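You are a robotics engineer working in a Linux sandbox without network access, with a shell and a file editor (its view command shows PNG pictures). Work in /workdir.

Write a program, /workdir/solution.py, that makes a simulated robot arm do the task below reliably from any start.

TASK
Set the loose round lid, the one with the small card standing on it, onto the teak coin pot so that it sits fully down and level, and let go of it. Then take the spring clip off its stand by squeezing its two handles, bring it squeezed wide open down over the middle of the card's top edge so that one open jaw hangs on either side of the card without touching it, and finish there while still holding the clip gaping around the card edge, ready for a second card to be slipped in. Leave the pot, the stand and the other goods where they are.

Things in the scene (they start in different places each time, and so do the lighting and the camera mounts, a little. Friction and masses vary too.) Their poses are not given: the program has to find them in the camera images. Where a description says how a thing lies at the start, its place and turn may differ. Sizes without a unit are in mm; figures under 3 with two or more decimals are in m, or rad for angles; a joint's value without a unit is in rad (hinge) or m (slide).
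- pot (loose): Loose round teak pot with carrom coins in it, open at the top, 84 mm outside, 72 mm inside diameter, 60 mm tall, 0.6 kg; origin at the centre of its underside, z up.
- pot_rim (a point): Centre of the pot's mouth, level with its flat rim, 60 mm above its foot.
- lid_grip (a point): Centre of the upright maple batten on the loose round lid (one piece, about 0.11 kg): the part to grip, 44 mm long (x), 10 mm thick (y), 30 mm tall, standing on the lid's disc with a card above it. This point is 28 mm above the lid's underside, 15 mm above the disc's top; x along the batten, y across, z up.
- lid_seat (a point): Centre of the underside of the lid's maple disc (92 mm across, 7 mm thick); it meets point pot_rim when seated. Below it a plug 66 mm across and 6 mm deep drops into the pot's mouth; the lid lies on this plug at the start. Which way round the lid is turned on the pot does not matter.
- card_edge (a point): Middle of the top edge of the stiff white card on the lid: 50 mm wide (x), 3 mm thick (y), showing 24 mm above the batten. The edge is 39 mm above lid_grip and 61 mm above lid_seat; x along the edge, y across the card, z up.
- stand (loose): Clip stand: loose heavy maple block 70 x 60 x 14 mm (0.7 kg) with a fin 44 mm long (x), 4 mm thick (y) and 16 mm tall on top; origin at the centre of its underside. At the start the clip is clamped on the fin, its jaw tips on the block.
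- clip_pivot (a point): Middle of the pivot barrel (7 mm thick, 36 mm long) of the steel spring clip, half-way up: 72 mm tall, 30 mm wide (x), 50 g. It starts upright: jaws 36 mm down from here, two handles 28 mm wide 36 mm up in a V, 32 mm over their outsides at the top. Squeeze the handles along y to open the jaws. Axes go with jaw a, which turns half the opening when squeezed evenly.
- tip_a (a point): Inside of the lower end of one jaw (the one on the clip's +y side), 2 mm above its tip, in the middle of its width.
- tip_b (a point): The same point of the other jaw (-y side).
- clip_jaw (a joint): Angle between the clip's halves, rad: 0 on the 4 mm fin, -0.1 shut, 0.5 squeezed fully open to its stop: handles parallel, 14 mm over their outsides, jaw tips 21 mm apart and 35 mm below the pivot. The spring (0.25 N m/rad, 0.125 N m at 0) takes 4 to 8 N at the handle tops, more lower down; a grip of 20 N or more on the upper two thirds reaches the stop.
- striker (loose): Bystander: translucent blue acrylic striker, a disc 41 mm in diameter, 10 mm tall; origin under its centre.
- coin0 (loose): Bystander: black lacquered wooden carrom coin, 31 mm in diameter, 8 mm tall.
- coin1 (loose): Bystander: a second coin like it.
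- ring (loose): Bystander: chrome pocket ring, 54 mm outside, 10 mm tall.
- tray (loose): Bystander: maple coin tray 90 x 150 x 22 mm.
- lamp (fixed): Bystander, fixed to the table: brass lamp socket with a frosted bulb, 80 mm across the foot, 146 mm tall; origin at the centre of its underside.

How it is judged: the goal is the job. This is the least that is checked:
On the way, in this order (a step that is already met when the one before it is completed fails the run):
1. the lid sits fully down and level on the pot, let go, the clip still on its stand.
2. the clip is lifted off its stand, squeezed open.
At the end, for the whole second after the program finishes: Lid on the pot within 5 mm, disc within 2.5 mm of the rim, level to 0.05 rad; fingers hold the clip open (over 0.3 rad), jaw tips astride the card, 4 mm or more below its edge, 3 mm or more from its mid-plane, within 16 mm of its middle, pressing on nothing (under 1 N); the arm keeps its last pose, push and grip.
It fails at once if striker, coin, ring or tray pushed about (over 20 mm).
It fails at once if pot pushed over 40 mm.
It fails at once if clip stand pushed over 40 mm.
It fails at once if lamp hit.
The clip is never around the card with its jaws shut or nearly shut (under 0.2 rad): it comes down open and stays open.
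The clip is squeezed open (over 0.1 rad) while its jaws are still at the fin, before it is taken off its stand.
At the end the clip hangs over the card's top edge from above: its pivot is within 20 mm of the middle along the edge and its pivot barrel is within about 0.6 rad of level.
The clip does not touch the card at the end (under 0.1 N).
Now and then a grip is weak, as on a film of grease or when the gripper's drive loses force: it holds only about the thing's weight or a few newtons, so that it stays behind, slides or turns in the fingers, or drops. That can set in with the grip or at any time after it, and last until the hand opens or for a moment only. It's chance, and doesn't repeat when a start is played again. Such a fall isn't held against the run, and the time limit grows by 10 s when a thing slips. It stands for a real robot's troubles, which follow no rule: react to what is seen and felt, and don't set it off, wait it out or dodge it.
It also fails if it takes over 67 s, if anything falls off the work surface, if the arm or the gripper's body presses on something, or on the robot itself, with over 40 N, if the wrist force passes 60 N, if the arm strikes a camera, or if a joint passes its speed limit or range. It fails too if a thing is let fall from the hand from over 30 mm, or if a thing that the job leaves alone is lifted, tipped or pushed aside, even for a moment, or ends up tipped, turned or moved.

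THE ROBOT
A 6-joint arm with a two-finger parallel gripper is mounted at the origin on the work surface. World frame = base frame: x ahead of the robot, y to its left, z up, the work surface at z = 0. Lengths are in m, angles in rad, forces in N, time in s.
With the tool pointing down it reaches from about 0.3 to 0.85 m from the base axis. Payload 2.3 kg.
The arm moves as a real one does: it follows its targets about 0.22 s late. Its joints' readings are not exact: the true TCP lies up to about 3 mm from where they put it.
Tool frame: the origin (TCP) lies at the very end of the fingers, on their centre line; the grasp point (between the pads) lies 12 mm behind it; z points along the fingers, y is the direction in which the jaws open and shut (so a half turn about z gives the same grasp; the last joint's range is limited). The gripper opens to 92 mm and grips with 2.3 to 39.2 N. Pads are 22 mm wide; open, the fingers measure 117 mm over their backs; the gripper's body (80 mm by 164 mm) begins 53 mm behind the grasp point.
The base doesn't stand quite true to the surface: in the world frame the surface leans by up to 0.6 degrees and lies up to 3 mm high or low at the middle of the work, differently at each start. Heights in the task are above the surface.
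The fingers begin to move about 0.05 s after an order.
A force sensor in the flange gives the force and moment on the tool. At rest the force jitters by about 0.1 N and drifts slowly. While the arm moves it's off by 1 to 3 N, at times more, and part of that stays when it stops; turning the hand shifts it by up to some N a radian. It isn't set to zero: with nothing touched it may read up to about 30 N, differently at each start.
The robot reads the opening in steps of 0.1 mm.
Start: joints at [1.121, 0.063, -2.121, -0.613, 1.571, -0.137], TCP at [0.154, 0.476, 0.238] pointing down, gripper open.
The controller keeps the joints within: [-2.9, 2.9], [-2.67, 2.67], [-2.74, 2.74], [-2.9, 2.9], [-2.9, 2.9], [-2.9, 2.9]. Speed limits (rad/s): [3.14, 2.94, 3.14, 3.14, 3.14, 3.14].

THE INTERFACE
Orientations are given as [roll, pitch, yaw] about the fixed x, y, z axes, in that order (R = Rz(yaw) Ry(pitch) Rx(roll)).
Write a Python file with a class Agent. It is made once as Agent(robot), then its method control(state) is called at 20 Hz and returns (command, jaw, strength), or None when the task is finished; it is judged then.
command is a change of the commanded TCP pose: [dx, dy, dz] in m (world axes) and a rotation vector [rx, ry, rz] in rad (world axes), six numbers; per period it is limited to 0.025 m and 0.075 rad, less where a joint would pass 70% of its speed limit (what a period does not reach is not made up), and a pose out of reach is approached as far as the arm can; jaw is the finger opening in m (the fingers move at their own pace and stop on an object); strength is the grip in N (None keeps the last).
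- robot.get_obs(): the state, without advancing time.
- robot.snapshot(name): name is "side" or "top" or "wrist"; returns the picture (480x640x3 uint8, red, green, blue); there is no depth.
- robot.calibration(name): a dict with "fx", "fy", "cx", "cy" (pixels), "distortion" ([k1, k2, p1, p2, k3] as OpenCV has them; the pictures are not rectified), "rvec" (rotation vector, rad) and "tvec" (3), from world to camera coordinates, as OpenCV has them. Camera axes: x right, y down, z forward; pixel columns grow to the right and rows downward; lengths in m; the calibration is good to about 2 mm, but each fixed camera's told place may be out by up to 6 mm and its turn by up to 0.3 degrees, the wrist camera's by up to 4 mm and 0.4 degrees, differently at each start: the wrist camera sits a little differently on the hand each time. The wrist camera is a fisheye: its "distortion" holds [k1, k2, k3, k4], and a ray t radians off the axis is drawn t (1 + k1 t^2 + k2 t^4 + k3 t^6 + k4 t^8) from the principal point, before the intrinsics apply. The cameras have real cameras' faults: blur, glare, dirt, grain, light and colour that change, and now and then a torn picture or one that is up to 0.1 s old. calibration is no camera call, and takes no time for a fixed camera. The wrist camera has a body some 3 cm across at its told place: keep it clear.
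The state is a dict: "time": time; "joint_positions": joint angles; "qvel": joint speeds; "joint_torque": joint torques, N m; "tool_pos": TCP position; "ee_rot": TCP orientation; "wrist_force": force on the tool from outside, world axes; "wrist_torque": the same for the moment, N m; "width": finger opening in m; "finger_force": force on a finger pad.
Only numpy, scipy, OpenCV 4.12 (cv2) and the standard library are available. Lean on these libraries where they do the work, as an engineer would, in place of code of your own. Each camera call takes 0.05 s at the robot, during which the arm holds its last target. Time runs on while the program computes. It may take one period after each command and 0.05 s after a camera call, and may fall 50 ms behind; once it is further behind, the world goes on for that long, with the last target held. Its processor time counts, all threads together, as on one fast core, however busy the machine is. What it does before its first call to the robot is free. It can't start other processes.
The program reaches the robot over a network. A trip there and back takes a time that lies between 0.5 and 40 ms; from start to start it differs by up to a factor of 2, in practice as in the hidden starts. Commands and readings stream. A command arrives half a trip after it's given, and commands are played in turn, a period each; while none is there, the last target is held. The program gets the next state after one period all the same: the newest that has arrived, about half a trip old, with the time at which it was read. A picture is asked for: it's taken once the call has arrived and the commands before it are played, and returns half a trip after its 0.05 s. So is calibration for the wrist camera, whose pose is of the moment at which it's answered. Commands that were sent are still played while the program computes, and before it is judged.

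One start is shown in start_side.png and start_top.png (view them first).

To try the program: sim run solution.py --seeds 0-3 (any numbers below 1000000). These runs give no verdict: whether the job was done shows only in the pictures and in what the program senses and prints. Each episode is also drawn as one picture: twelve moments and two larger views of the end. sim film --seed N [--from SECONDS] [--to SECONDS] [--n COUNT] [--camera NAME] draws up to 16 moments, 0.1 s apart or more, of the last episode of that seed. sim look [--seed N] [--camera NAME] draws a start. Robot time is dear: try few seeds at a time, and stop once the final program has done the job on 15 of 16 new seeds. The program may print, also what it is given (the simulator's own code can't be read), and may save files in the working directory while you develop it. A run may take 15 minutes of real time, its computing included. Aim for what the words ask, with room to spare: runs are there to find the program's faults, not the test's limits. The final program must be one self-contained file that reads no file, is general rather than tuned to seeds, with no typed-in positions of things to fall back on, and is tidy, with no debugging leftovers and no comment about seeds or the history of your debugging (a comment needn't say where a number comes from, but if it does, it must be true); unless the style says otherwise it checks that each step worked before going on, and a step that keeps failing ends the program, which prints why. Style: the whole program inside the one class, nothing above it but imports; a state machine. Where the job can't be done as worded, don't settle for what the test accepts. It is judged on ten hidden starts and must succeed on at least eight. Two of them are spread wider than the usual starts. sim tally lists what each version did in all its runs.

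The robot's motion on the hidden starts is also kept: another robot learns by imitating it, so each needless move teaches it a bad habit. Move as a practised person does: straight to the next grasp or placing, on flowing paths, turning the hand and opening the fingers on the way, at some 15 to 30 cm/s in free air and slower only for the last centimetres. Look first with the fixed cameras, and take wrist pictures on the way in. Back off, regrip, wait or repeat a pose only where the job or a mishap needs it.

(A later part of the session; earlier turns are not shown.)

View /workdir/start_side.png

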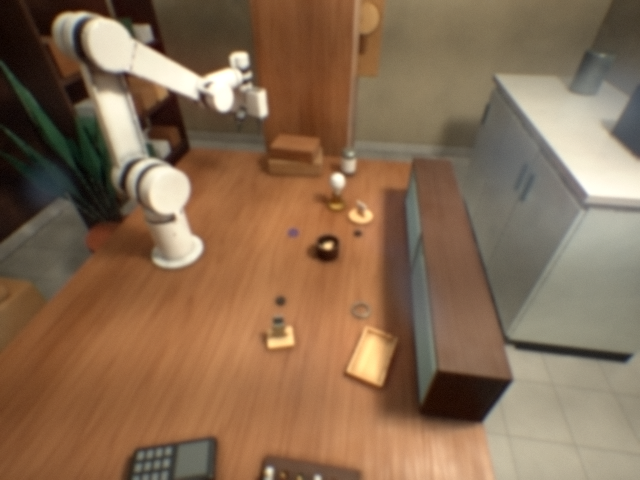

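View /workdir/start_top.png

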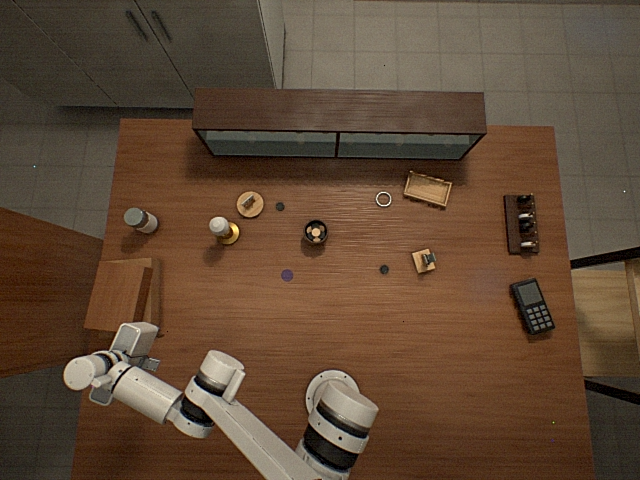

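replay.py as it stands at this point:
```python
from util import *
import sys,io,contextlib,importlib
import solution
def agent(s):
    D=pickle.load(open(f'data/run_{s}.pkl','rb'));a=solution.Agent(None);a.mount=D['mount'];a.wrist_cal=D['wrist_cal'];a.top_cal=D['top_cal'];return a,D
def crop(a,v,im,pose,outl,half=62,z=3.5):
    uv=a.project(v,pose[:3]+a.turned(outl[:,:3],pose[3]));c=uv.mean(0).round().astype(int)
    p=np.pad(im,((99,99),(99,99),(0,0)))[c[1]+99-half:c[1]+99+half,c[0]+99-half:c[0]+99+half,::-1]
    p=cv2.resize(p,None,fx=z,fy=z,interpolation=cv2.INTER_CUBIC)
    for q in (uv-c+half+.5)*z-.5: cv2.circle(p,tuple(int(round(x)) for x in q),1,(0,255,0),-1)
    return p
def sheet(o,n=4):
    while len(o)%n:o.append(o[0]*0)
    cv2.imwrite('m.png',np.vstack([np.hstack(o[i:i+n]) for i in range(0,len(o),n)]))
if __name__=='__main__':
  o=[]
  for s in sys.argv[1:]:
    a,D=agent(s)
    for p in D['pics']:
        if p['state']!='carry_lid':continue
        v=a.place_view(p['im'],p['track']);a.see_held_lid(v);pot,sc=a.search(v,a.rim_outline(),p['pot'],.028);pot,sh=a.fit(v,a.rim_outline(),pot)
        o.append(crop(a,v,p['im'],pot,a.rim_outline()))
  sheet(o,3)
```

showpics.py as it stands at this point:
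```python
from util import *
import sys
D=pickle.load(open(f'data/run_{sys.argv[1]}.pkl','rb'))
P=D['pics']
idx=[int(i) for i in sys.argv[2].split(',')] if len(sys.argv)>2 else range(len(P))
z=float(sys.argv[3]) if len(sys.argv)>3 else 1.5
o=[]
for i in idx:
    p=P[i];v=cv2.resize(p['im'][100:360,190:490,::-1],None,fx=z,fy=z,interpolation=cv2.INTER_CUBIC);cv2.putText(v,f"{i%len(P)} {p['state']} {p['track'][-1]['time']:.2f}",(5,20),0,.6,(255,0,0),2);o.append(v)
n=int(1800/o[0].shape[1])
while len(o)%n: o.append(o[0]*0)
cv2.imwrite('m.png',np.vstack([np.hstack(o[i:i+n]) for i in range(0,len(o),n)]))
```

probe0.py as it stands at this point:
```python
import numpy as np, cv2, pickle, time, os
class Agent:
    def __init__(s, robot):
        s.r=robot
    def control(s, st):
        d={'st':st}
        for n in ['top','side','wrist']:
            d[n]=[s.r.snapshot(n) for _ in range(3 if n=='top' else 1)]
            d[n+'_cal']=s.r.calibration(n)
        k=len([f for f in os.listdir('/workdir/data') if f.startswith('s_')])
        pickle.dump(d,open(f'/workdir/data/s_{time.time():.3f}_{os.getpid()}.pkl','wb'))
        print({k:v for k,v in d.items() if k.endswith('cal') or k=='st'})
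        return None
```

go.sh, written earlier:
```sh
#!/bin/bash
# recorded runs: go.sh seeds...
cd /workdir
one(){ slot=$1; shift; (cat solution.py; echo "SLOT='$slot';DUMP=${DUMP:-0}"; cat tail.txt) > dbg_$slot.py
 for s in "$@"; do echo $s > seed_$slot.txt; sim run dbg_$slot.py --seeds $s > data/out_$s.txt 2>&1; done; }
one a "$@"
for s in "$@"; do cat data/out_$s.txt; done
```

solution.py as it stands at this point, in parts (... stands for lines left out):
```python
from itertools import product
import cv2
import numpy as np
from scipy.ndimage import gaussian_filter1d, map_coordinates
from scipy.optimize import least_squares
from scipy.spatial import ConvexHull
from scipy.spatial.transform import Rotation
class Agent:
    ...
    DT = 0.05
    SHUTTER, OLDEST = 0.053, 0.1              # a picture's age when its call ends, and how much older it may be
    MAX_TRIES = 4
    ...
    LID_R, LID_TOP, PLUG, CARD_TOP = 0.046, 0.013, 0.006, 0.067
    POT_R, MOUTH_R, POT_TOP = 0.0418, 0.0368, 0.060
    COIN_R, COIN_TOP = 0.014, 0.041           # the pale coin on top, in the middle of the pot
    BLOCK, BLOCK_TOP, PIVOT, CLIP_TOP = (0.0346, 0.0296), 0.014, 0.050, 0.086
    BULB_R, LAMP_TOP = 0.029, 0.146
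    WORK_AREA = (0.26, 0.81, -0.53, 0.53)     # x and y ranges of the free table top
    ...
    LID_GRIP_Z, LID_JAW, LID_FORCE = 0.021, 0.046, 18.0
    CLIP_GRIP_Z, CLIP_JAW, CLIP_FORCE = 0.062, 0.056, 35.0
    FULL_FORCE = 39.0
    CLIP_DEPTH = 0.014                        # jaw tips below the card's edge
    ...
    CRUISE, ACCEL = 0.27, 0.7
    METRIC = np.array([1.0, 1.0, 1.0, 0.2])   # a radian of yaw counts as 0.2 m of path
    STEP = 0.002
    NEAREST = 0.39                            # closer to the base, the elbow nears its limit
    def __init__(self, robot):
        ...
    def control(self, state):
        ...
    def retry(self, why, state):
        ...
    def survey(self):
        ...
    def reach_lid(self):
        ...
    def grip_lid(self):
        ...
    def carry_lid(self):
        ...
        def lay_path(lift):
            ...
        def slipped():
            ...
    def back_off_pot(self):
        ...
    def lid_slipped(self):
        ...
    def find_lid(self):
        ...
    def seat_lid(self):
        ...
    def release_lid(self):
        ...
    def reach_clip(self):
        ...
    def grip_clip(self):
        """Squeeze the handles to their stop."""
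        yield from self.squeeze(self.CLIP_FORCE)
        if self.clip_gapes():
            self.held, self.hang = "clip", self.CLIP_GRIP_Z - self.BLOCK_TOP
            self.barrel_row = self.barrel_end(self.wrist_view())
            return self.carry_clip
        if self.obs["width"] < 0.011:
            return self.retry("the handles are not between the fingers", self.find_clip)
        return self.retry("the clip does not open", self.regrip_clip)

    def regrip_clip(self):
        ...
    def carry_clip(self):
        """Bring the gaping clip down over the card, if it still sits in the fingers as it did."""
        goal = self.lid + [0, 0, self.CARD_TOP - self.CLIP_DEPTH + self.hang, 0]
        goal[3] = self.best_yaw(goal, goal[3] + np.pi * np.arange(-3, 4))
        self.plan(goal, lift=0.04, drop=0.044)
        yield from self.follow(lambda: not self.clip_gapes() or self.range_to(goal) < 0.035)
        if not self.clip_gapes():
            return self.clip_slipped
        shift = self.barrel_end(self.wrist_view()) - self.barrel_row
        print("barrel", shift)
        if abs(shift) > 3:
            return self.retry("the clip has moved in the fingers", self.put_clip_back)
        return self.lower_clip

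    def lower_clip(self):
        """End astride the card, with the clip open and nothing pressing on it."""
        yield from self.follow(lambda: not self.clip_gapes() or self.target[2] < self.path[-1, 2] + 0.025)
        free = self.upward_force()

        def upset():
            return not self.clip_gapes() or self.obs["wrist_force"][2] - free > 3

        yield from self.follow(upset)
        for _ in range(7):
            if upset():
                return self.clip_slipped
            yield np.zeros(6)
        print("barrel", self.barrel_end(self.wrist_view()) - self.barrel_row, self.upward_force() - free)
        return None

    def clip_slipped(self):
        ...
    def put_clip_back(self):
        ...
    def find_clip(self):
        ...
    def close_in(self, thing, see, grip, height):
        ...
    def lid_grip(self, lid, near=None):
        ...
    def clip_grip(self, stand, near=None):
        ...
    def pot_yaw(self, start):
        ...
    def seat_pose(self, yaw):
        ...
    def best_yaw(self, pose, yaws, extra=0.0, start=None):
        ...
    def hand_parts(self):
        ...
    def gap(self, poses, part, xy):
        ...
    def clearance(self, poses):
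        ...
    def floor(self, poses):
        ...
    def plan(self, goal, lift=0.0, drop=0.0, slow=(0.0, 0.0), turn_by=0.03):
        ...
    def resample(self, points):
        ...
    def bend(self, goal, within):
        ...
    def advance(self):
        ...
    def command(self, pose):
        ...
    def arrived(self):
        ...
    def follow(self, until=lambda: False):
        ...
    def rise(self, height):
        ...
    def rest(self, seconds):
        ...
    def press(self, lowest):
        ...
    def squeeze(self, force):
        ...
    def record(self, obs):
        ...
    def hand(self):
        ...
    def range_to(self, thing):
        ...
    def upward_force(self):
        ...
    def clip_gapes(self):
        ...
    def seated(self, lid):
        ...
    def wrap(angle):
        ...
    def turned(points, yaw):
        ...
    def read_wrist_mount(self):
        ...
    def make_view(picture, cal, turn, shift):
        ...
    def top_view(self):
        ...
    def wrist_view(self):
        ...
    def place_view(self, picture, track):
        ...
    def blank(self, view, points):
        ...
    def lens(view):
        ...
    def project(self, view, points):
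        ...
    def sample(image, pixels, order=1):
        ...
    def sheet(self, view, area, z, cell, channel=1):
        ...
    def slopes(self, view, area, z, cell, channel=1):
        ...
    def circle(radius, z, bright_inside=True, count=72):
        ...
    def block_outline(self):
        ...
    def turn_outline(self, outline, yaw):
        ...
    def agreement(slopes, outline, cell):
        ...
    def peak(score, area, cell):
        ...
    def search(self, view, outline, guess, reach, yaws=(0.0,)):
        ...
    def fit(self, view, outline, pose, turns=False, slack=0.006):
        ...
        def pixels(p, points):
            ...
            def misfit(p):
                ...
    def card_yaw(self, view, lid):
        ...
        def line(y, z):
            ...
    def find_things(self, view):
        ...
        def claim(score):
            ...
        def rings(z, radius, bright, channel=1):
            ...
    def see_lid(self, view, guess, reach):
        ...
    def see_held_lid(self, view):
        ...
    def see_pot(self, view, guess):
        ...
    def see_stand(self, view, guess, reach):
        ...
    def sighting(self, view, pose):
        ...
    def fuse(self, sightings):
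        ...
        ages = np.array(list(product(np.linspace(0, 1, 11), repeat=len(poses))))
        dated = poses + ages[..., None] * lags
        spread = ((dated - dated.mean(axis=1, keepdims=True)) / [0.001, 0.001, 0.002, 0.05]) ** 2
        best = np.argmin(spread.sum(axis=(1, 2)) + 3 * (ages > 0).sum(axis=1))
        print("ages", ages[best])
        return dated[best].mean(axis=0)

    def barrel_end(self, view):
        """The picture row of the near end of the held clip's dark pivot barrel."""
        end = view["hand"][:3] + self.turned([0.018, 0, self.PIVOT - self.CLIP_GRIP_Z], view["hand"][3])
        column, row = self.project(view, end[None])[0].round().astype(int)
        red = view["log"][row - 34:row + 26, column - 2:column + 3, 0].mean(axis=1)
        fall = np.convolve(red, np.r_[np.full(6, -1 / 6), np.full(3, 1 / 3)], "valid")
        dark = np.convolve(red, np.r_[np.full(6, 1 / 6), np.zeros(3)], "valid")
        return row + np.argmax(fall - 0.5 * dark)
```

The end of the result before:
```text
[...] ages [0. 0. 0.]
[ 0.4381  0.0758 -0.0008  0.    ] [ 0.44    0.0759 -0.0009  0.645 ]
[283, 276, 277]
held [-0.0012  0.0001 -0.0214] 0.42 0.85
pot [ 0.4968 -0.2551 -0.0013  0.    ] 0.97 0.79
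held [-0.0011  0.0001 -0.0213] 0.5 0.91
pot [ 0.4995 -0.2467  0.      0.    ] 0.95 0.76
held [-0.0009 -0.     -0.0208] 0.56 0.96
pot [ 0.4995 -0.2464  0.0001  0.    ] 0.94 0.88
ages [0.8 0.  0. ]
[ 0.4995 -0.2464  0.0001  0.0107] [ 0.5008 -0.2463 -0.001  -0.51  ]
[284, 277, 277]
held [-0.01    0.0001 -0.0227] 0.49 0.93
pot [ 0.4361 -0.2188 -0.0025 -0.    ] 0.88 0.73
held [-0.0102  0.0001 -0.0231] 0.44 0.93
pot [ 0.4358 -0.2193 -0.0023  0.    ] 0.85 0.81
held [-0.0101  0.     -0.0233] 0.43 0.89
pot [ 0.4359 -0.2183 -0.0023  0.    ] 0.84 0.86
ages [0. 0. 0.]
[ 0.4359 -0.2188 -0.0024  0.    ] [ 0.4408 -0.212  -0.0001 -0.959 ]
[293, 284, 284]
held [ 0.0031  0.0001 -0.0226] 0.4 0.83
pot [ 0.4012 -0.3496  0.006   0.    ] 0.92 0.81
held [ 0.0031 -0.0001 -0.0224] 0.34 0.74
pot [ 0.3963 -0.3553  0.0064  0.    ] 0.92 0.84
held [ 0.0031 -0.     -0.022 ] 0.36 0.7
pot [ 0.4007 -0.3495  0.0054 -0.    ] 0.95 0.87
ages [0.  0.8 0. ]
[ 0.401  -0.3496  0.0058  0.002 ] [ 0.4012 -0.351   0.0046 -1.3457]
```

```bash
cd /workdir; cat > bar.py <<'E'
from replay import *
for s in sys.argv[1:]:
    a,D=agent(s)
    V=[a.place_view(p['im'],p['track']) for p in D['pics'] if p['state'] in('grip_clip','carry_clip','lower_clip')]
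    if not V: continue
    v=V[0];e=v['hand'][:3]+a.turned([.018,0,-.012],v['hand'][3]);c,r=a.project(v,e[None])[0].round().astype(int)
    for w,(r0,r1) in ((9,(-8,52)),(13,(-8,56))):
      out=[]
      for u in V[1:]:
        T=v['log'][r+r0:r+r1,c-w:c+w,0];I=u['log'][r+r0-16:r+r1+16,c-w:c+w,0]
        m=cv2.matchTemplate(np.ascontiguousarray(I),np.ascontiguousarray(T),cv2.TM_CCOEFF_NORMED)[:,0]
        out.append('%d %.2f (%.2f)'%(m.argmax()-16,m.max(),np.r_[m[:13],m[20:]].max()))
      print(s,w,out)
E
python3 bar.py 0 8 9 10 21
```

```text
0 9 ['0 0.58 (0.46)', '0 0.52 (0.43)', '0 0.55 (0.46)']
0 13 ['0 0.64 (0.52)', '0 0.59 (0.48)', '0 0.61 (0.50)']
8 9 ['0 0.64 (0.49)', '0 0.70 (0.52)']
8 13 ['0 0.62 (0.52)', '0 0.69 (0.57)']
9 9 ['0 0.59 (0.47)', '0 0.56 (0.48)']
9 13 ['0 0.60 (0.52)', '0 0.60 (0.56)']
10 9 ['0 0.56 (0.42)', '0 0.60 (0.43)']
10 13 ['0 0.64 (0.52)', '0 0.68 (0.55)']
21 9 ['0 0.63 (0.59)', '0 0.65 (0.63)']
21 13 ['0 0.70 (0.68)', '0 0.72 (0.70)']
```

```bash
cd /workdir; python3 - <<'E'
s=open('solution.py').read()
def rep(a,b):
    global s
    assert s.count(a)==1,(s.count(a),a)
    s=s.replace(a,b)
i=s.index("    def barrel_end(")
s=s[:i]+'''    def clip_strip(self, view):
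        """The strip of a wrist view that shows the held clip's pivot barrel, as edges across it."""
        end = view["hand"][:3] + self.turned([0.018, 0, self.PIVOT - self.CLIP_GRIP_Z], view["hand"][3])
        column, row = self.project(view, end[None])[0].round().astype(int)
        red = view["log"][row - 30:row + 66, column - 9:column + 9, 0]
        return cv2.Sobel(cv2.GaussianBlur(red, (0, 0), 1.2), -1, 0, 1)

    def clip_moved(self):
        """Whether the clip has slid or turned in the fingers since it was gripped."""
        match = cv2.matchTemplate(self.clip_strip(self.wrist_view()), self.gripped_strip[18:-18], cv2.TM_CCOEFF_NORMED)
        shift = np.abs(np.arange(len(match)) - 18)
        print("barrel", match.argmax() - 18, match[shift <= 2].max(), match[shift > 3].max())
        return match[shift > 3].max() > match[shift <= 2].max() + 0.05
'''
rep("self.barrel_row = self.barrel_end(self.wrist_view())","self.gripped_strip = self.clip_strip(self.wrist_view())")
rep('''        shift = self.barrel_end(self.wrist_view()) - self.barrel_row
        print("barrel", shift)
        if abs(shift) > 3:
''','''        if self.clip_moved():
''')
rep('''print("barrel", self.barrel_end(self.wrist_view()) - self.barrel_row, self.upward_force() - free)''','''print("end", self.clip_moved(), self.upward_force() - free)''')
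open('solution.py','w').write(s)
E
cat > bar.py <<'E'
from replay import *
for s in sys.argv[1:]:
    a,D=agent(s)
    V=[a.place_view(p['im'],p['track']) for p in D['pics'] if p['state'] in('grip_clip','carry_clip','lower_clip')]
    a.gripped_strip=a.clip_strip(V[0])
    for v in V[1:]: a.wrist_view=lambda:v; print(s,end=' ');a.clip_moved()
E
python3 bar.py 0 8 9 10 21; ./go.sh 10 1 2 3 4 5 6 7 | grep -v "^ *held\|^ *ages \[0.\]\|^1 run\|printed"
```

```text
0 barrel 0 0.5366105 0.18368232
0 barrel 0 0.48451668 0.15801735
0 barrel 0 0.49540675 0.20728667
8 barrel 0 0.55834234 0.2853022
8 barrel 0 0.7054596 0.189323
9 barrel 1 0.4215091 0.2246257
9 barrel 1 0.5365804 0.2987768
10 barrel 1 0.5690344 0.15725525
10 barrel 1 0.66006017 0.1265102
21 barrel 1 0.6103076 0.32256246
21 barrel 1 0.6391766 0.33287334
seed 10: ran (18.69 s, 0.05 s of it while the program computed)
  peaks (forces smoothed over 0.04 s; joint_speed as a share of its limit): {'wrist_N': 12.26, 'joint_speed': 0.45}
    top [0.5945 0.287  0.     2.66  ] [ 0.438 -0.22   0.     0.   ] [0.562 0.398 0.    0.   ] [ 0.5622 -0.0398  0.      0.5236] [0.99 0.93 0.95 0.91]
      0.00 -> reach_lid w=0.0918 f=0.0
    lid [0.5914 0.2903 0.0006 2.66  ] 0.96 0.83
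    lid [ 0.5901  0.2909 -0.0003  2.695 ] 0.84 0.94
    ages [0. 0.]
      4.04 -> grip_lid w=0.0460 f=0.0
      4.49 -> carry_lid w=0.0099 f=18.0
    pot [ 0.4389 -0.2176 -0.0023  0.    ] 0.85 0.85
    pot [ 0.4364 -0.2248 -0.0037  0.    ] 0.88 0.86
    pot [ 0.4388 -0.2173 -0.0021 -0.    ] 0.81 0.85
    ages [0.  0.8 0. ]
      8.53 -> seat_lid w=0.0099 f=18.0
    seat True [ 0.0007 -0.0003 -0.0009  0.    ]
      9.68 -> release_lid w=0.0099 f=18.0
    lid [ 0.4398 -0.2183  0.0502 -1.1841] 0.43 0.86
    after [ 0.0008 -0.0009  0.0001  0.    ] [ 0.0009 -0.0008  0.0525 -1.1847]
      9.88 -> reach_clip w=0.0231 f=0.0
    stand [ 0.5617 -0.0383 -0.0018  0.4593] 0.77 0.79
    stand [ 0.5638 -0.0364 -0.004   0.4499] 0.82 0.82
    ages [0.  0.3]
      13.21 -> grip_clip w=0.0561 f=0.0
      13.71 -> carry_clip w=0.0135 f=35.0
    barrel -1 0.49198285 0.20730305
      16.17 -> lower_clip w=0.0135 f=34.9
    barrel 0 0.59935594 0.22600804
    end False -0.0199320030507959
      17.33 -> None w=0.0135 f=34.9
seed 10 drawn, picture: /workdir/pics/film_34_10.png
seed 1: ran (17.98 s, 0.07 s of it while the program computed)
  peaks (forces smoothed over 0.04 s; joint_speed as a share of its limit): {'wrist_N': 12.08, 'joint_speed': 0.38}
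    top [ 0.5185 -0.2175  0.      1.225 ] [0.4   0.184 0.    0.   ] [0.616 0.33  0.    0.   ] [0.5877 0.1062 0.     2.2253] [0.99 0.91 0.97 0.75]
      0.00 -> reach_lid w=0.0918 f=0.0
    lid [ 0.5174 -0.2263 -0.0011  1.225 ] 0.75 1.0
    lid [ 0.5178 -0.2274 -0.002   1.26  ] 0.72 0.96
    ages [0. 0.]
      4.72 -> grip_lid w=0.0460 f=0.0
      5.17 -> carry_lid w=0.0099 f=18.0
    pot [0.3994 0.1746 0.0011 0.    ] 0.83 0.76
    pot [0.3976 0.181  0.0009 0.    ] 0.88 0.8
    pot [0.3997 0.1744 0.0007 0.    ] 0.92 0.79
    ages [0.  0.7 0. ]
      8.62 -> seat_lid w=0.0099 f=18.0
    seat True [ 0.0006  0.0003 -0.0015 -0.    ]
      9.77 -> release_lid w=0.0099 f=18.0
    lid [0.4002 0.1748 0.0533 1.2425] 0.53 0.97
    after [ 0.0005 -0.0001  0.0005  0.    ] [0.0007 0.0001 0.0525 1.2422]
      9.97 -> reach_clip w=0.0231 f=0.0
    stand [0.591  0.1021 0.0077 2.2537] 0.66 0.71
    stand [ 0.5938  0.098  -0.0029  2.2517] 0.8 0.69
    ages [0.4 1. ]
      12.91 -> grip_clip w=0.0561 f=0.0
      13.41 -> carry_clip w=0.0139 f=34.1
    barrel -1 0.36810702 0.12349858
      15.47 -> lower_clip w=0.0138 f=33.7
    barrel 0 0.48496795 0.11022203
    end False 0.2884024375130103
      16.62 -> None w=0.0138 f=33.6
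seed 1 drawn, picture: /workdir/pics/film_35_1.png
seed 2: ran (31.44 s, 0.07 s of it while the program computed)
  peaks (forces smoothed over 0.04 s; joint_speed as a share of its limit): {'wrist_N': 11.72, 'joint_speed': 0.31}
    top [0.5405 0.2645 0.     1.82  ] [ 0.622 -0.114  0.     0.   ] [0.682 0.296 0.    0.   ] [ 0.5427 -0.2598  0.      2.4871] [0.99 0.81 0.78 0.84]
      0.00 -> reach_lid w=0.0918 f=0.0
    lid [ 0.5382  0.2561 -0.0033  1.82  ] 0.74 0.98
    lid [ 0.5312  0.2596 -0.0014  1.82  ] 0.79 1.0
    ages [0.4 0. ]
      3.45 -> grip_lid w=0.0460 f=0.0
      3.90 -> carry_lid w=0.0099 f=18.0
    pot [ 0.605  -0.1221 -0.0014  0.    ] 0.97 0.78
    pot [ 0.6072 -0.1142 -0.0024  0.    ] 0.95 0.81
    pot [ 0.6076 -0.1171 -0.0028  0.    ] 0.94 0.88
    ages [0.8 0.  0.3]
      8.33 -> seat_lid w=0.0099 f=18.0
    seat True [ 0.0011 -0.0002 -0.0012  0.0001]
      9.53 -> release_lid w=0.0099 f=18.0
    lid [ 0.6084 -0.1148  0.0496 -0.6651] 0.51 0.95
    after [ 0.0009 -0.0003  0.0002  0.    ] [ 0.0012 -0.0002  0.0522 -0.6757]
      9.73 -> reach_clip w=0.0231 f=0.0
    stand [ 0.5299 -0.2625 -0.0037  2.5012] 0.84 0.85
    stand [ 0.5311 -0.2585 -0.0036  2.4983] 0.83 0.89
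    ages [0.2 0. ]
      12.17 -> grip_clip w=0.0561 f=0.0
      12.67 -> carry_clip w=0.0135 f=34.9
    barrel 8 0.23978098 0.3461107
    14.3 s: the clip has moved in the fingers
      14.22 -> put_clip_back w=0.0135 f=34.9
      17.98 -> regrip_clip w=0.0135 f=34.9
      19.58 -> grip_clip w=0.0420 f=0.0
      19.98 -> carry_clip w=0.0135 f=34.9
    barrel 8 0.26097903 0.3135316
    21.6 s: the clip has moved in the fingers
      21.55 -> put_clip_back w=0.0135 f=34.9
      25.36 -> regrip_clip w=0.0135 f=34.9
      26.96 -> grip_clip w=0.0420 f=0.0
      27.36 -> carry_clip w=0.0135 f=34.9
    barrel 0 0.34799296 0.27387652
      28.93 -> lower_clip w=0.0135 f=34.9
    barrel 1 0.714673 0.28714094
    end False -0.3093971674594229
      30.08 -> None w=0.0135 f=34.9
seed 2 drawn, picture: /workdir/pics/film_36_2.png
seed 3: ran (20.93 s, 0.05 s of it while the program computed)
  peaks (forces smoothed over 0.04 s; joint_speed as a share of its limit): {'wrist_N': 11.18, 'joint_speed': 0.22}
    top [ 0.4925 -0.377   0.      0.63  ] [0.39  0.332 0.    0.   ] [0.57  0.304 0.    0.   ] [ 0.5722 -0.0138  0.      2.7489] [0.99 0.77 0.65 0.9 ]
      0.00 -> reach_lid w=0.0918 f=0.0
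    lid [ 0.4902 -0.3706 -0.0026  0.63  ] 0.82 1.0
    lid [ 0.4895 -0.3704 -0.0039  0.665 ] 0.81 0.98
    ages [0. 0.]
      5.29 -> grip_lid w=0.0460 f=0.0
      5.74 -> carry_lid w=0.0099 f=18.0
    pot [ 0.3834  0.3409 -0.0029  0.    ] 0.86 0.72
    pot [ 0.3842  0.3371 -0.0036  0.    ] 0.86 0.73
    pot [ 0.3854  0.3322 -0.0034 -0.    ] 0.82 0.87
    ages [0.7 0.6 0. ]
      10.22 -> seat_lid w=0.0099 f=18.0
    seat True [ 0.0011  0.001   0.0004 -0.0001]
      11.28 -> release_lid w=0.0099 f=18.0
    lid [0.3868 0.3329 0.0504 1.0474] 0.54 0.98
    after [ 0.0012  0.0002 -0.0001  0.    ] [0.0015 0.0008 0.0538 1.0487]
      11.47 -> reach_clip w=0.0230 f=0.0
    stand [ 0.5699 -0.0092 -0.0009  2.7054] 0.84 0.88
    stand [ 0.5692 -0.0091 -0.0004  2.7138] 0.78 0.85
    ages [0. 0.]
      15.21 -> grip_clip w=0.0561 f=0.0
      15.71 -> carry_clip w=0.0135 f=34.6
    barrel 1 0.269668 0.12682763
      18.42 -> lower_clip w=0.0135 f=34.6
    barrel 1 0.45052636 0.14143492
    end False 0.0940411492336441
      19.57 -> None w=0.0135 f=34.6
seed 3 drawn, picture: /workdir/pics/film_37_3.png
seed 4: ran (17.11 s, 0.06 s of it while the program computed)
  peaks (forces smoothed over 0.04 s; joint_speed as a share of its limit): {'wrist_N': 4.55, 'joint_speed': 0.28}
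    top [0.5385 0.1265 0.     1.855 ] [ 0.592 -0.002  0.     0.   ] [0.586 0.35  0.    0.   ] [ 0.5107 -0.1683  0.      1.8326] [0.98 0.91 0.97 0.82]
      0.00 -> reach_lid w=0.0918 f=0.0
    lid [ 0.5487  0.1204 -0.006   1.855 ] 0.68 0.98
    lid [ 0.5392  0.1282 -0.0032  1.89  ] 0.77 0.98
    ages [0.6 0. ]
      3.75 -> grip_lid w=0.0460 f=0.0
      4.20 -> carry_lid w=0.0099 f=18.0
    9.2 s: lid and pot are not both to be seen
      9.18 -> back_off_pot w=0.0099 f=18.0
      10.48 -> carry_lid w=0.0099 f=18.0
    11.4 s: lid and pot are not both to be seen
      11.43 -> back_off_pot w=0.0099 f=18.0
      12.68 -> carry_lid w=0.0099 f=18.0
    13.6 s: lid and pot are not both to be seen
      13.62 -> back_off_pot w=0.0099 f=18.0
      14.87 -> carry_lid w=0.0099 f=18.0
    15.8 s: giving up, lid and pot are not both to be seen
      15.80 -> None w=0.0099 f=18.0
seed 4 drawn, picture: /workdir/pics/film_38_4.png
seed 5: ran (20.39 s, 0.05 s of it while the program computed)
  peaks (forces smoothed over 0.04 s; joint_speed as a share of its limit): {'wrist_N': 10.74, 'joint_speed': 0.35}
    top [ 0.677 -0.001  0.     2.17 ] [ 0.478 -0.206  0.     0.   ] [0.576 0.44  0.    0.   ] [0.4107 0.3447 0.     0.2618] [0.99 0.91 0.95 0.75]
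      0.00 -> reach_lid w=0.0918 f=0.0
    lid [ 0.6792 -0.0041 -0.0039  2.135 ] 0.98 0.69
    lid [ 0.6778 -0.0027 -0.0047  2.17  ] 0.9 0.99
    ages [0. 0.]
      4.84 -> grip_lid w=0.0460 f=0.0
      5.29 -> carry_lid w=0.0099 f=18.0
    pot [ 0.4757 -0.211  -0.0052  0.    ] 0.86 0.77
    pot [ 0.4747 -0.2115 -0.0057  0.    ] 0.85 0.78
    pot [ 0.4755 -0.2108 -0.0058  0.    ] 0.85 0.8
    ages [0. 0. 0.]
      8.43 -> seat_lid w=0.0099 f=18.0
    seat True [ 0.0005 -0.0001 -0.0015 -0.    ]
      9.57 -> release_lid w=0.0099 f=18.1
    lid [ 0.476  -0.2117  0.0467 -1.7091] 0.51 0.78
    after [ 0.0005 -0.0006  0.0004  0.    ] [ 0.0007 -0.0006  0.0523 -1.7091]
      9.78 -> reach_clip w=0.0231 f=0.0
    stand [0.4122 0.3431 0.0022 0.1714] 0.64 0.75
    stand [ 0.4117  0.343  -0.001   0.1706] 0.84 0.91
    ages [0. 0.]
      14.26 -> grip_clip w=0.0561 f=0.0
      14.76 -> carry_clip w=0.0135 f=34.9
    barrel 1 0.59653854 0.17147802
      17.87 -> lower_clip w=0.0135 f=34.9
    barrel 1 0.73348194 0.23743981
    end False -0.2635981135282517
      19.03 -> None w=0.0135 f=34.9
seed 5 drawn, picture: /workdir/pics/film_39_5.png
seed 6: ran (19.01 s, 0.05 s of it while the program computed)
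  peaks (forces smoothed over 0.04 s; joint_speed as a share of its limit): {'wrist_N': 10.28, 'joint_speed': 0.34}
    top [0.4445 0.0285 0.     1.89  ] [ 0.578 -0.26   0.     0.   ] [0.61 0.36 0.   0.  ] [0.5382 0.1922 0.     0.    ] [0.97 0.83 0.93 0.9 ]
      0.00 -> reach_lid w=0.0918 f=0.0
    lid [ 0.4524  0.0188 -0.0005  1.89  ] 0.54 0.95
    lid [0.4443 0.0305 0.0029 1.785 ] 0.79 0.98
    ages [0.7 0. ]
      3.81 -> grip_lid w=0.0460 f=0.0
      4.26 -> carry_lid w=0.0099 f=18.0
    pot [ 0.5784 -0.2562  0.002   0.    ] 0.94 0.82
    pot [ 0.5785 -0.2563  0.0018  0.    ] 0.92 0.88
    ages [0. 0.]
      8.56 -> seat_lid w=0.0099 f=18.0
    seat True [ 0.0012 -0.0001  0.001   0.    ]
      9.61 -> release_lid w=0.0099 f=18.0
    lid [ 0.5793 -0.256   0.0546 -0.4902] 0.29 0.59
    after [ 0.0004 -0.0002 -0.0016  0.    ] [ 0.0008  0.0002  0.0527 -0.4902]
      9.81 -> reach_clip w=0.0230 f=0.0
    stand [0.5376 0.1941 0.0061 0.064 ] 0.62 0.7
    stand [0.5373 0.194  0.0027 0.0596] 0.79 0.87
    ages [0. 0.]
      13.41 -> grip_clip w=0.0561 f=0.0
      13.91 -> carry_clip w=0.0134 f=34.9
    barrel 1 0.7833962 0.25212196
      16.48 -> lower_clip w=0.0134 f=34.9
    barrel 1 0.8051072 0.2601527
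    end False 0.038280436313542276
      17.64 -> None w=0.0134 f=34.9
seed 6 drawn, picture: /workdir/pics/film_40_6.png
seed 7: ran (18.87 s, 0.07 s of it while the program computed)
  peaks (forces smoothed over 0.04 s; joint_speed as a share of its limit): {'wrist_N': 11.1, 'joint_speed': 0.38}
    top [0.479  0.1805 0.     2.73  ] [ 0.462 -0.338  0.     0.   ] [0.536 0.37  0.    0.   ] [0.6002 0.0702 0.     0.7854] [0.98 0.73 0.84 0.76]
      0.00 -> reach_lid w=0.0918 f=0.0
    lid [0.4829 0.1768 0.0002 2.695 ] 0.97 1.0
    lid [0.4785 0.1827 0.0024 2.695 ] 0.8 0.98
    ages [0.4 0. ]
      3.80 -> grip_lid w=0.0460 f=0.0
      4.25 -> carry_lid w=0.0099 f=18.0
    pot [ 0.4593 -0.3364 -0.0038  0.    ] 0.91 0.67
    pot [ 0.459  -0.3361 -0.0044  0.    ] 0.9 0.79
    pot [ 0.4587 -0.341  -0.0038  0.    ] 0.91 0.84
    ages [0.  0.  0.6]
      8.04 -> seat_lid w=0.0099 f=18.0
    seat True [ 0.0011 -0.0004  0.0015  0.0001]
      9.04 -> release_lid w=0.0099 f=18.0
    lid [ 0.4601 -0.3363  0.0512 -0.9135] 0.51 0.95
    after [ 0.0004 -0.0001  0.0004  0.    ] [ 0.001  -0.0001  0.0553 -0.9134]
      9.24 -> reach_clip w=0.0231 f=0.0
    stand [ 0.6002  0.0783 -0.0001  0.8456] 0.53 0.79
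    stand [0.5978 0.074  0.0003 0.8753] 0.66 0.62
    ages [0.4 0. ]
      13.07 -> grip_clip w=0.0561 f=0.0
      13.57 -> carry_clip w=0.0135 f=34.9
    barrel -2 0.2837944 0.18159015
      16.34 -> lower_clip w=0.0135 f=34.9
    barrel -1 0.3431341 0.14931065
    end False -0.3716331551944422
      17.51 -> None w=0.0135 f=34.9
seed 7 drawn, picture: /workdir/pics/film_41_7.png
```

```bash
cd /workdir; grep held data/out_4.txt | head -4; grep -h held data/out_{1,2,3,5,6,7,10}.txt; python3 showpics.py 4 1,2,3,4,5,6 2; cp m.png p.png; python3 showpics.py 2 8,9,10,11,12,13 2
```

View /workdir/p.png

View /workdir/m.png

```text
    held [-0.005  -0.0061 -0.0495] 0.19 0.4
    held [ 0.0069 -0.0099 -0.0296] 0.17 0.36
    held [ 0.0053  0.009  -0.0271] 0.21 0.22
    held [ 0.0157 -0.0061 -0.0462] 0.13 0.32
    held [-0.0004  0.0034 -0.0222] 0.62 1.0
    held [-0.0002  0.0035 -0.0223] 0.62 1.0
    held [-0.0002  0.0035 -0.0221] 0.61 0.98
    held [-0.0008 -0.0001 -0.0229] 0.56 0.89
    held [-0.0008 -0.0001 -0.0226] 0.59 0.94
    held [-0.0008 -0.0002 -0.0225] 0.6 0.94
    held [-0.0001  0.0002 -0.0235] 0.62 1.0
    held [-0.0001  0.0002 -0.0233] 0.62 1.0
    held [-0.0002  0.0003 -0.0233] 0.61 1.0
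    held [-0.0014 -0.0011 -0.0234] 0.54 0.98
    held [-0.0014 -0.001  -0.0235] 0.53 0.98
    held [-0.0013 -0.0011 -0.0233] 0.54 0.96
    held [-0.0018  0.0003 -0.0294] 0.31 0.45
    held [-0.0007 -0.0008 -0.0259] 0.3 0.67
    held [-0.0023 -0.0019 -0.0398] 0.33 0.4
    held [ 0.0002  0.0017 -0.023 ] 0.59 0.91
    held [ 0.0002  0.0017 -0.023 ] 0.58 0.87
    held [ 0.0003  0.0017 -0.0228] 0.57 0.96
    held [-0.0097  0.0026 -0.0248] 0.45 0.87
    held [-0.0097  0.0026 -0.0246] 0.44 0.93
    held [-0.0097  0.0026 -0.0249] 0.4 0.87
```

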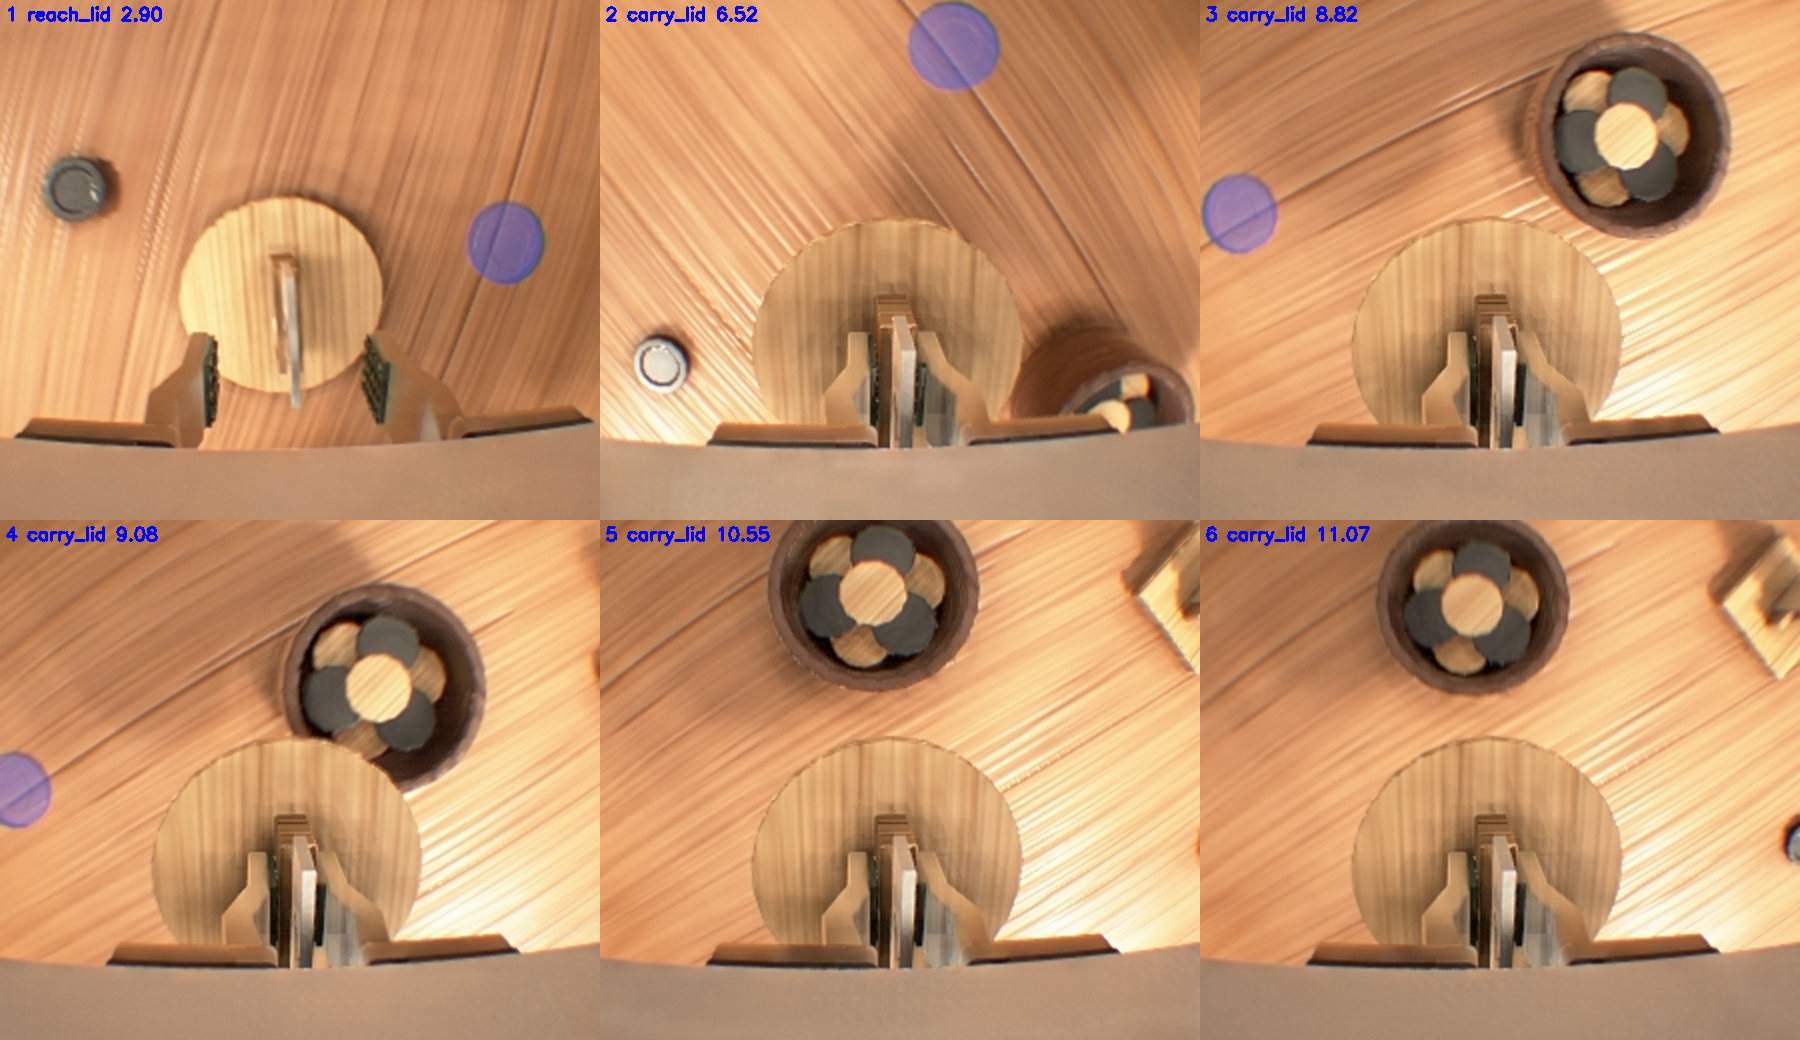

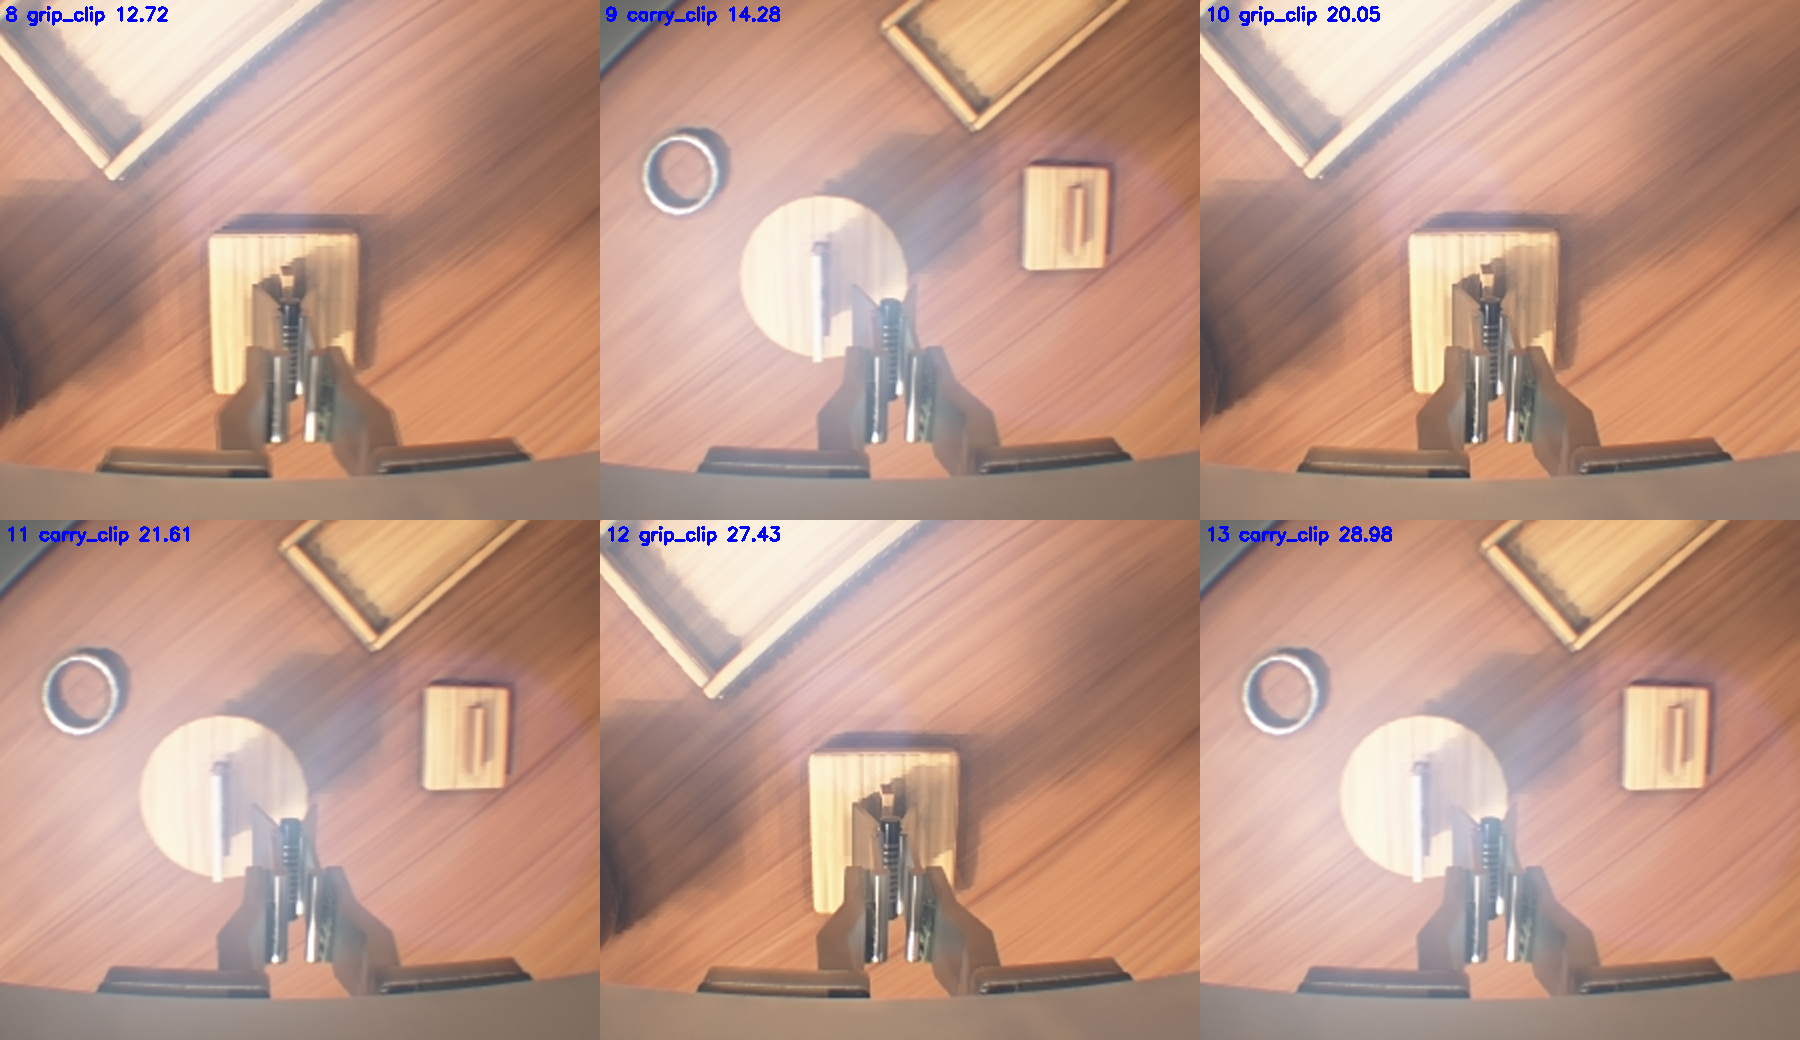

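```bash
cd /workdir; for s in $(seq 24 59); do sim run probe0.py --seeds $s >/dev/null; mv data/s_*.pkl data/start_$s.pkl; done
cat > bar.py <<'E'
from replay import *
for s in sys.argv[1:]:
    a,D=agent(s);ref=None
    for p in D['pics']:
        if p['state'] not in('grip_clip','carry_clip','lower_clip'):continue
        v=a.place_view(p['im'],p['track'])
        e=v['hand'][:3]+a.turned([.018,0,-.012],v['hand'][3]);c,r=a.project(v,e[None])[0].round().astype(int)
        L=cv2.GaussianBlur(v['log'][r-30:r+80,c-13:c+13],(0,0),1.2)
        F=[cv2.Sobel(np.ascontiguousarray(x),-1,0,1) for x in (L[...,0],L[...,2]-L[...,0])]
        if p['state']=='grip_clip': ref=F;continue
        M=[cv2.matchTemplate(f,t[18:-18],cv2.TM_CCOEFF_NORMED)[:,0] for f,t in zip(F,ref)];M.append((M[0]+M[1])/2)
        sh=np.abs(np.arange(37)-18)
        print(s,*['| %3d %.2f %.2f'%(m.argmax()-18,m[sh<=2].max(),m[sh>3].max()) for m in M])
E
python3 bar.py 0 1 2 3 5 6 7 8 9 10 21
```

```text
0 |   0 0.57 0.15 |   0 0.73 0.23 |   0 0.65 0.19
0 |   0 0.53 0.13 |   0 0.81 0.34 |   0 0.67 0.23
0 |   0 0.56 0.16 |   0 0.84 0.34 |   0 0.70 0.25
1 |  -1 0.66 0.29 |  -1 0.82 0.59 |  -1 0.74 0.44
1 |   0 0.53 0.27 |   7 0.51 0.53 |   0 0.52 0.40
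2 |   0 0.39 0.26 |   0 0.60 0.37 |   0 0.50 0.26
2 |   1 0.41 0.22 |   0 0.61 0.37 |   1 0.51 0.27
2 |   0 0.48 0.19 |   0 0.68 0.36 |   0 0.58 0.26
2 |   1 0.72 0.29 |   1 0.70 0.45 |   1 0.71 0.37
3 |   1 0.39 0.18 |   1 0.53 0.36 |   1 0.46 0.27
3 |   1 0.56 0.15 |   1 0.58 0.22 |   1 0.57 0.19
5 |   1 0.51 0.20 |   0 0.49 0.32 |   1 0.50 0.26
5 |   1 0.67 0.28 |   1 0.70 0.40 |   1 0.68 0.34
6 |   1 0.74 0.26 |   1 0.66 0.32 |   1 0.70 0.29
6 |   1 0.77 0.28 |   0 0.67 0.34 |   1 0.71 0.31
7 |  -2 0.40 0.25 |  -1 0.73 0.38 |  -1 0.55 0.31
7 |  -1 0.48 0.16 |   0 0.75 0.25 |   0 0.61 0.21
8 |   1 0.51 0.23 |   1 0.86 0.29 |   1 0.68 0.18
8 |   0 0.64 0.16 |   0 0.88 0.21 |   0 0.76 0.16
9 |   1 0.38 0.25 |   1 0.86 0.39 |   1 0.62 0.32
9 |   1 0.49 0.19 |   0 0.83 0.34 |   0 0.65 0.26
10 |  -1 0.56 0.24 |   0 0.65 0.27 |  -1 0.59 0.19
10 |   0 0.69 0.25 |   1 0.75 0.35 |   0 0.71 0.25
21 |   1 0.61 0.31 |   1 0.63 0.22 |   1 0.62 0.27
21 |   1 0.62 0.30 |   1 0.70 0.25 |   1 0.66 0.27
```

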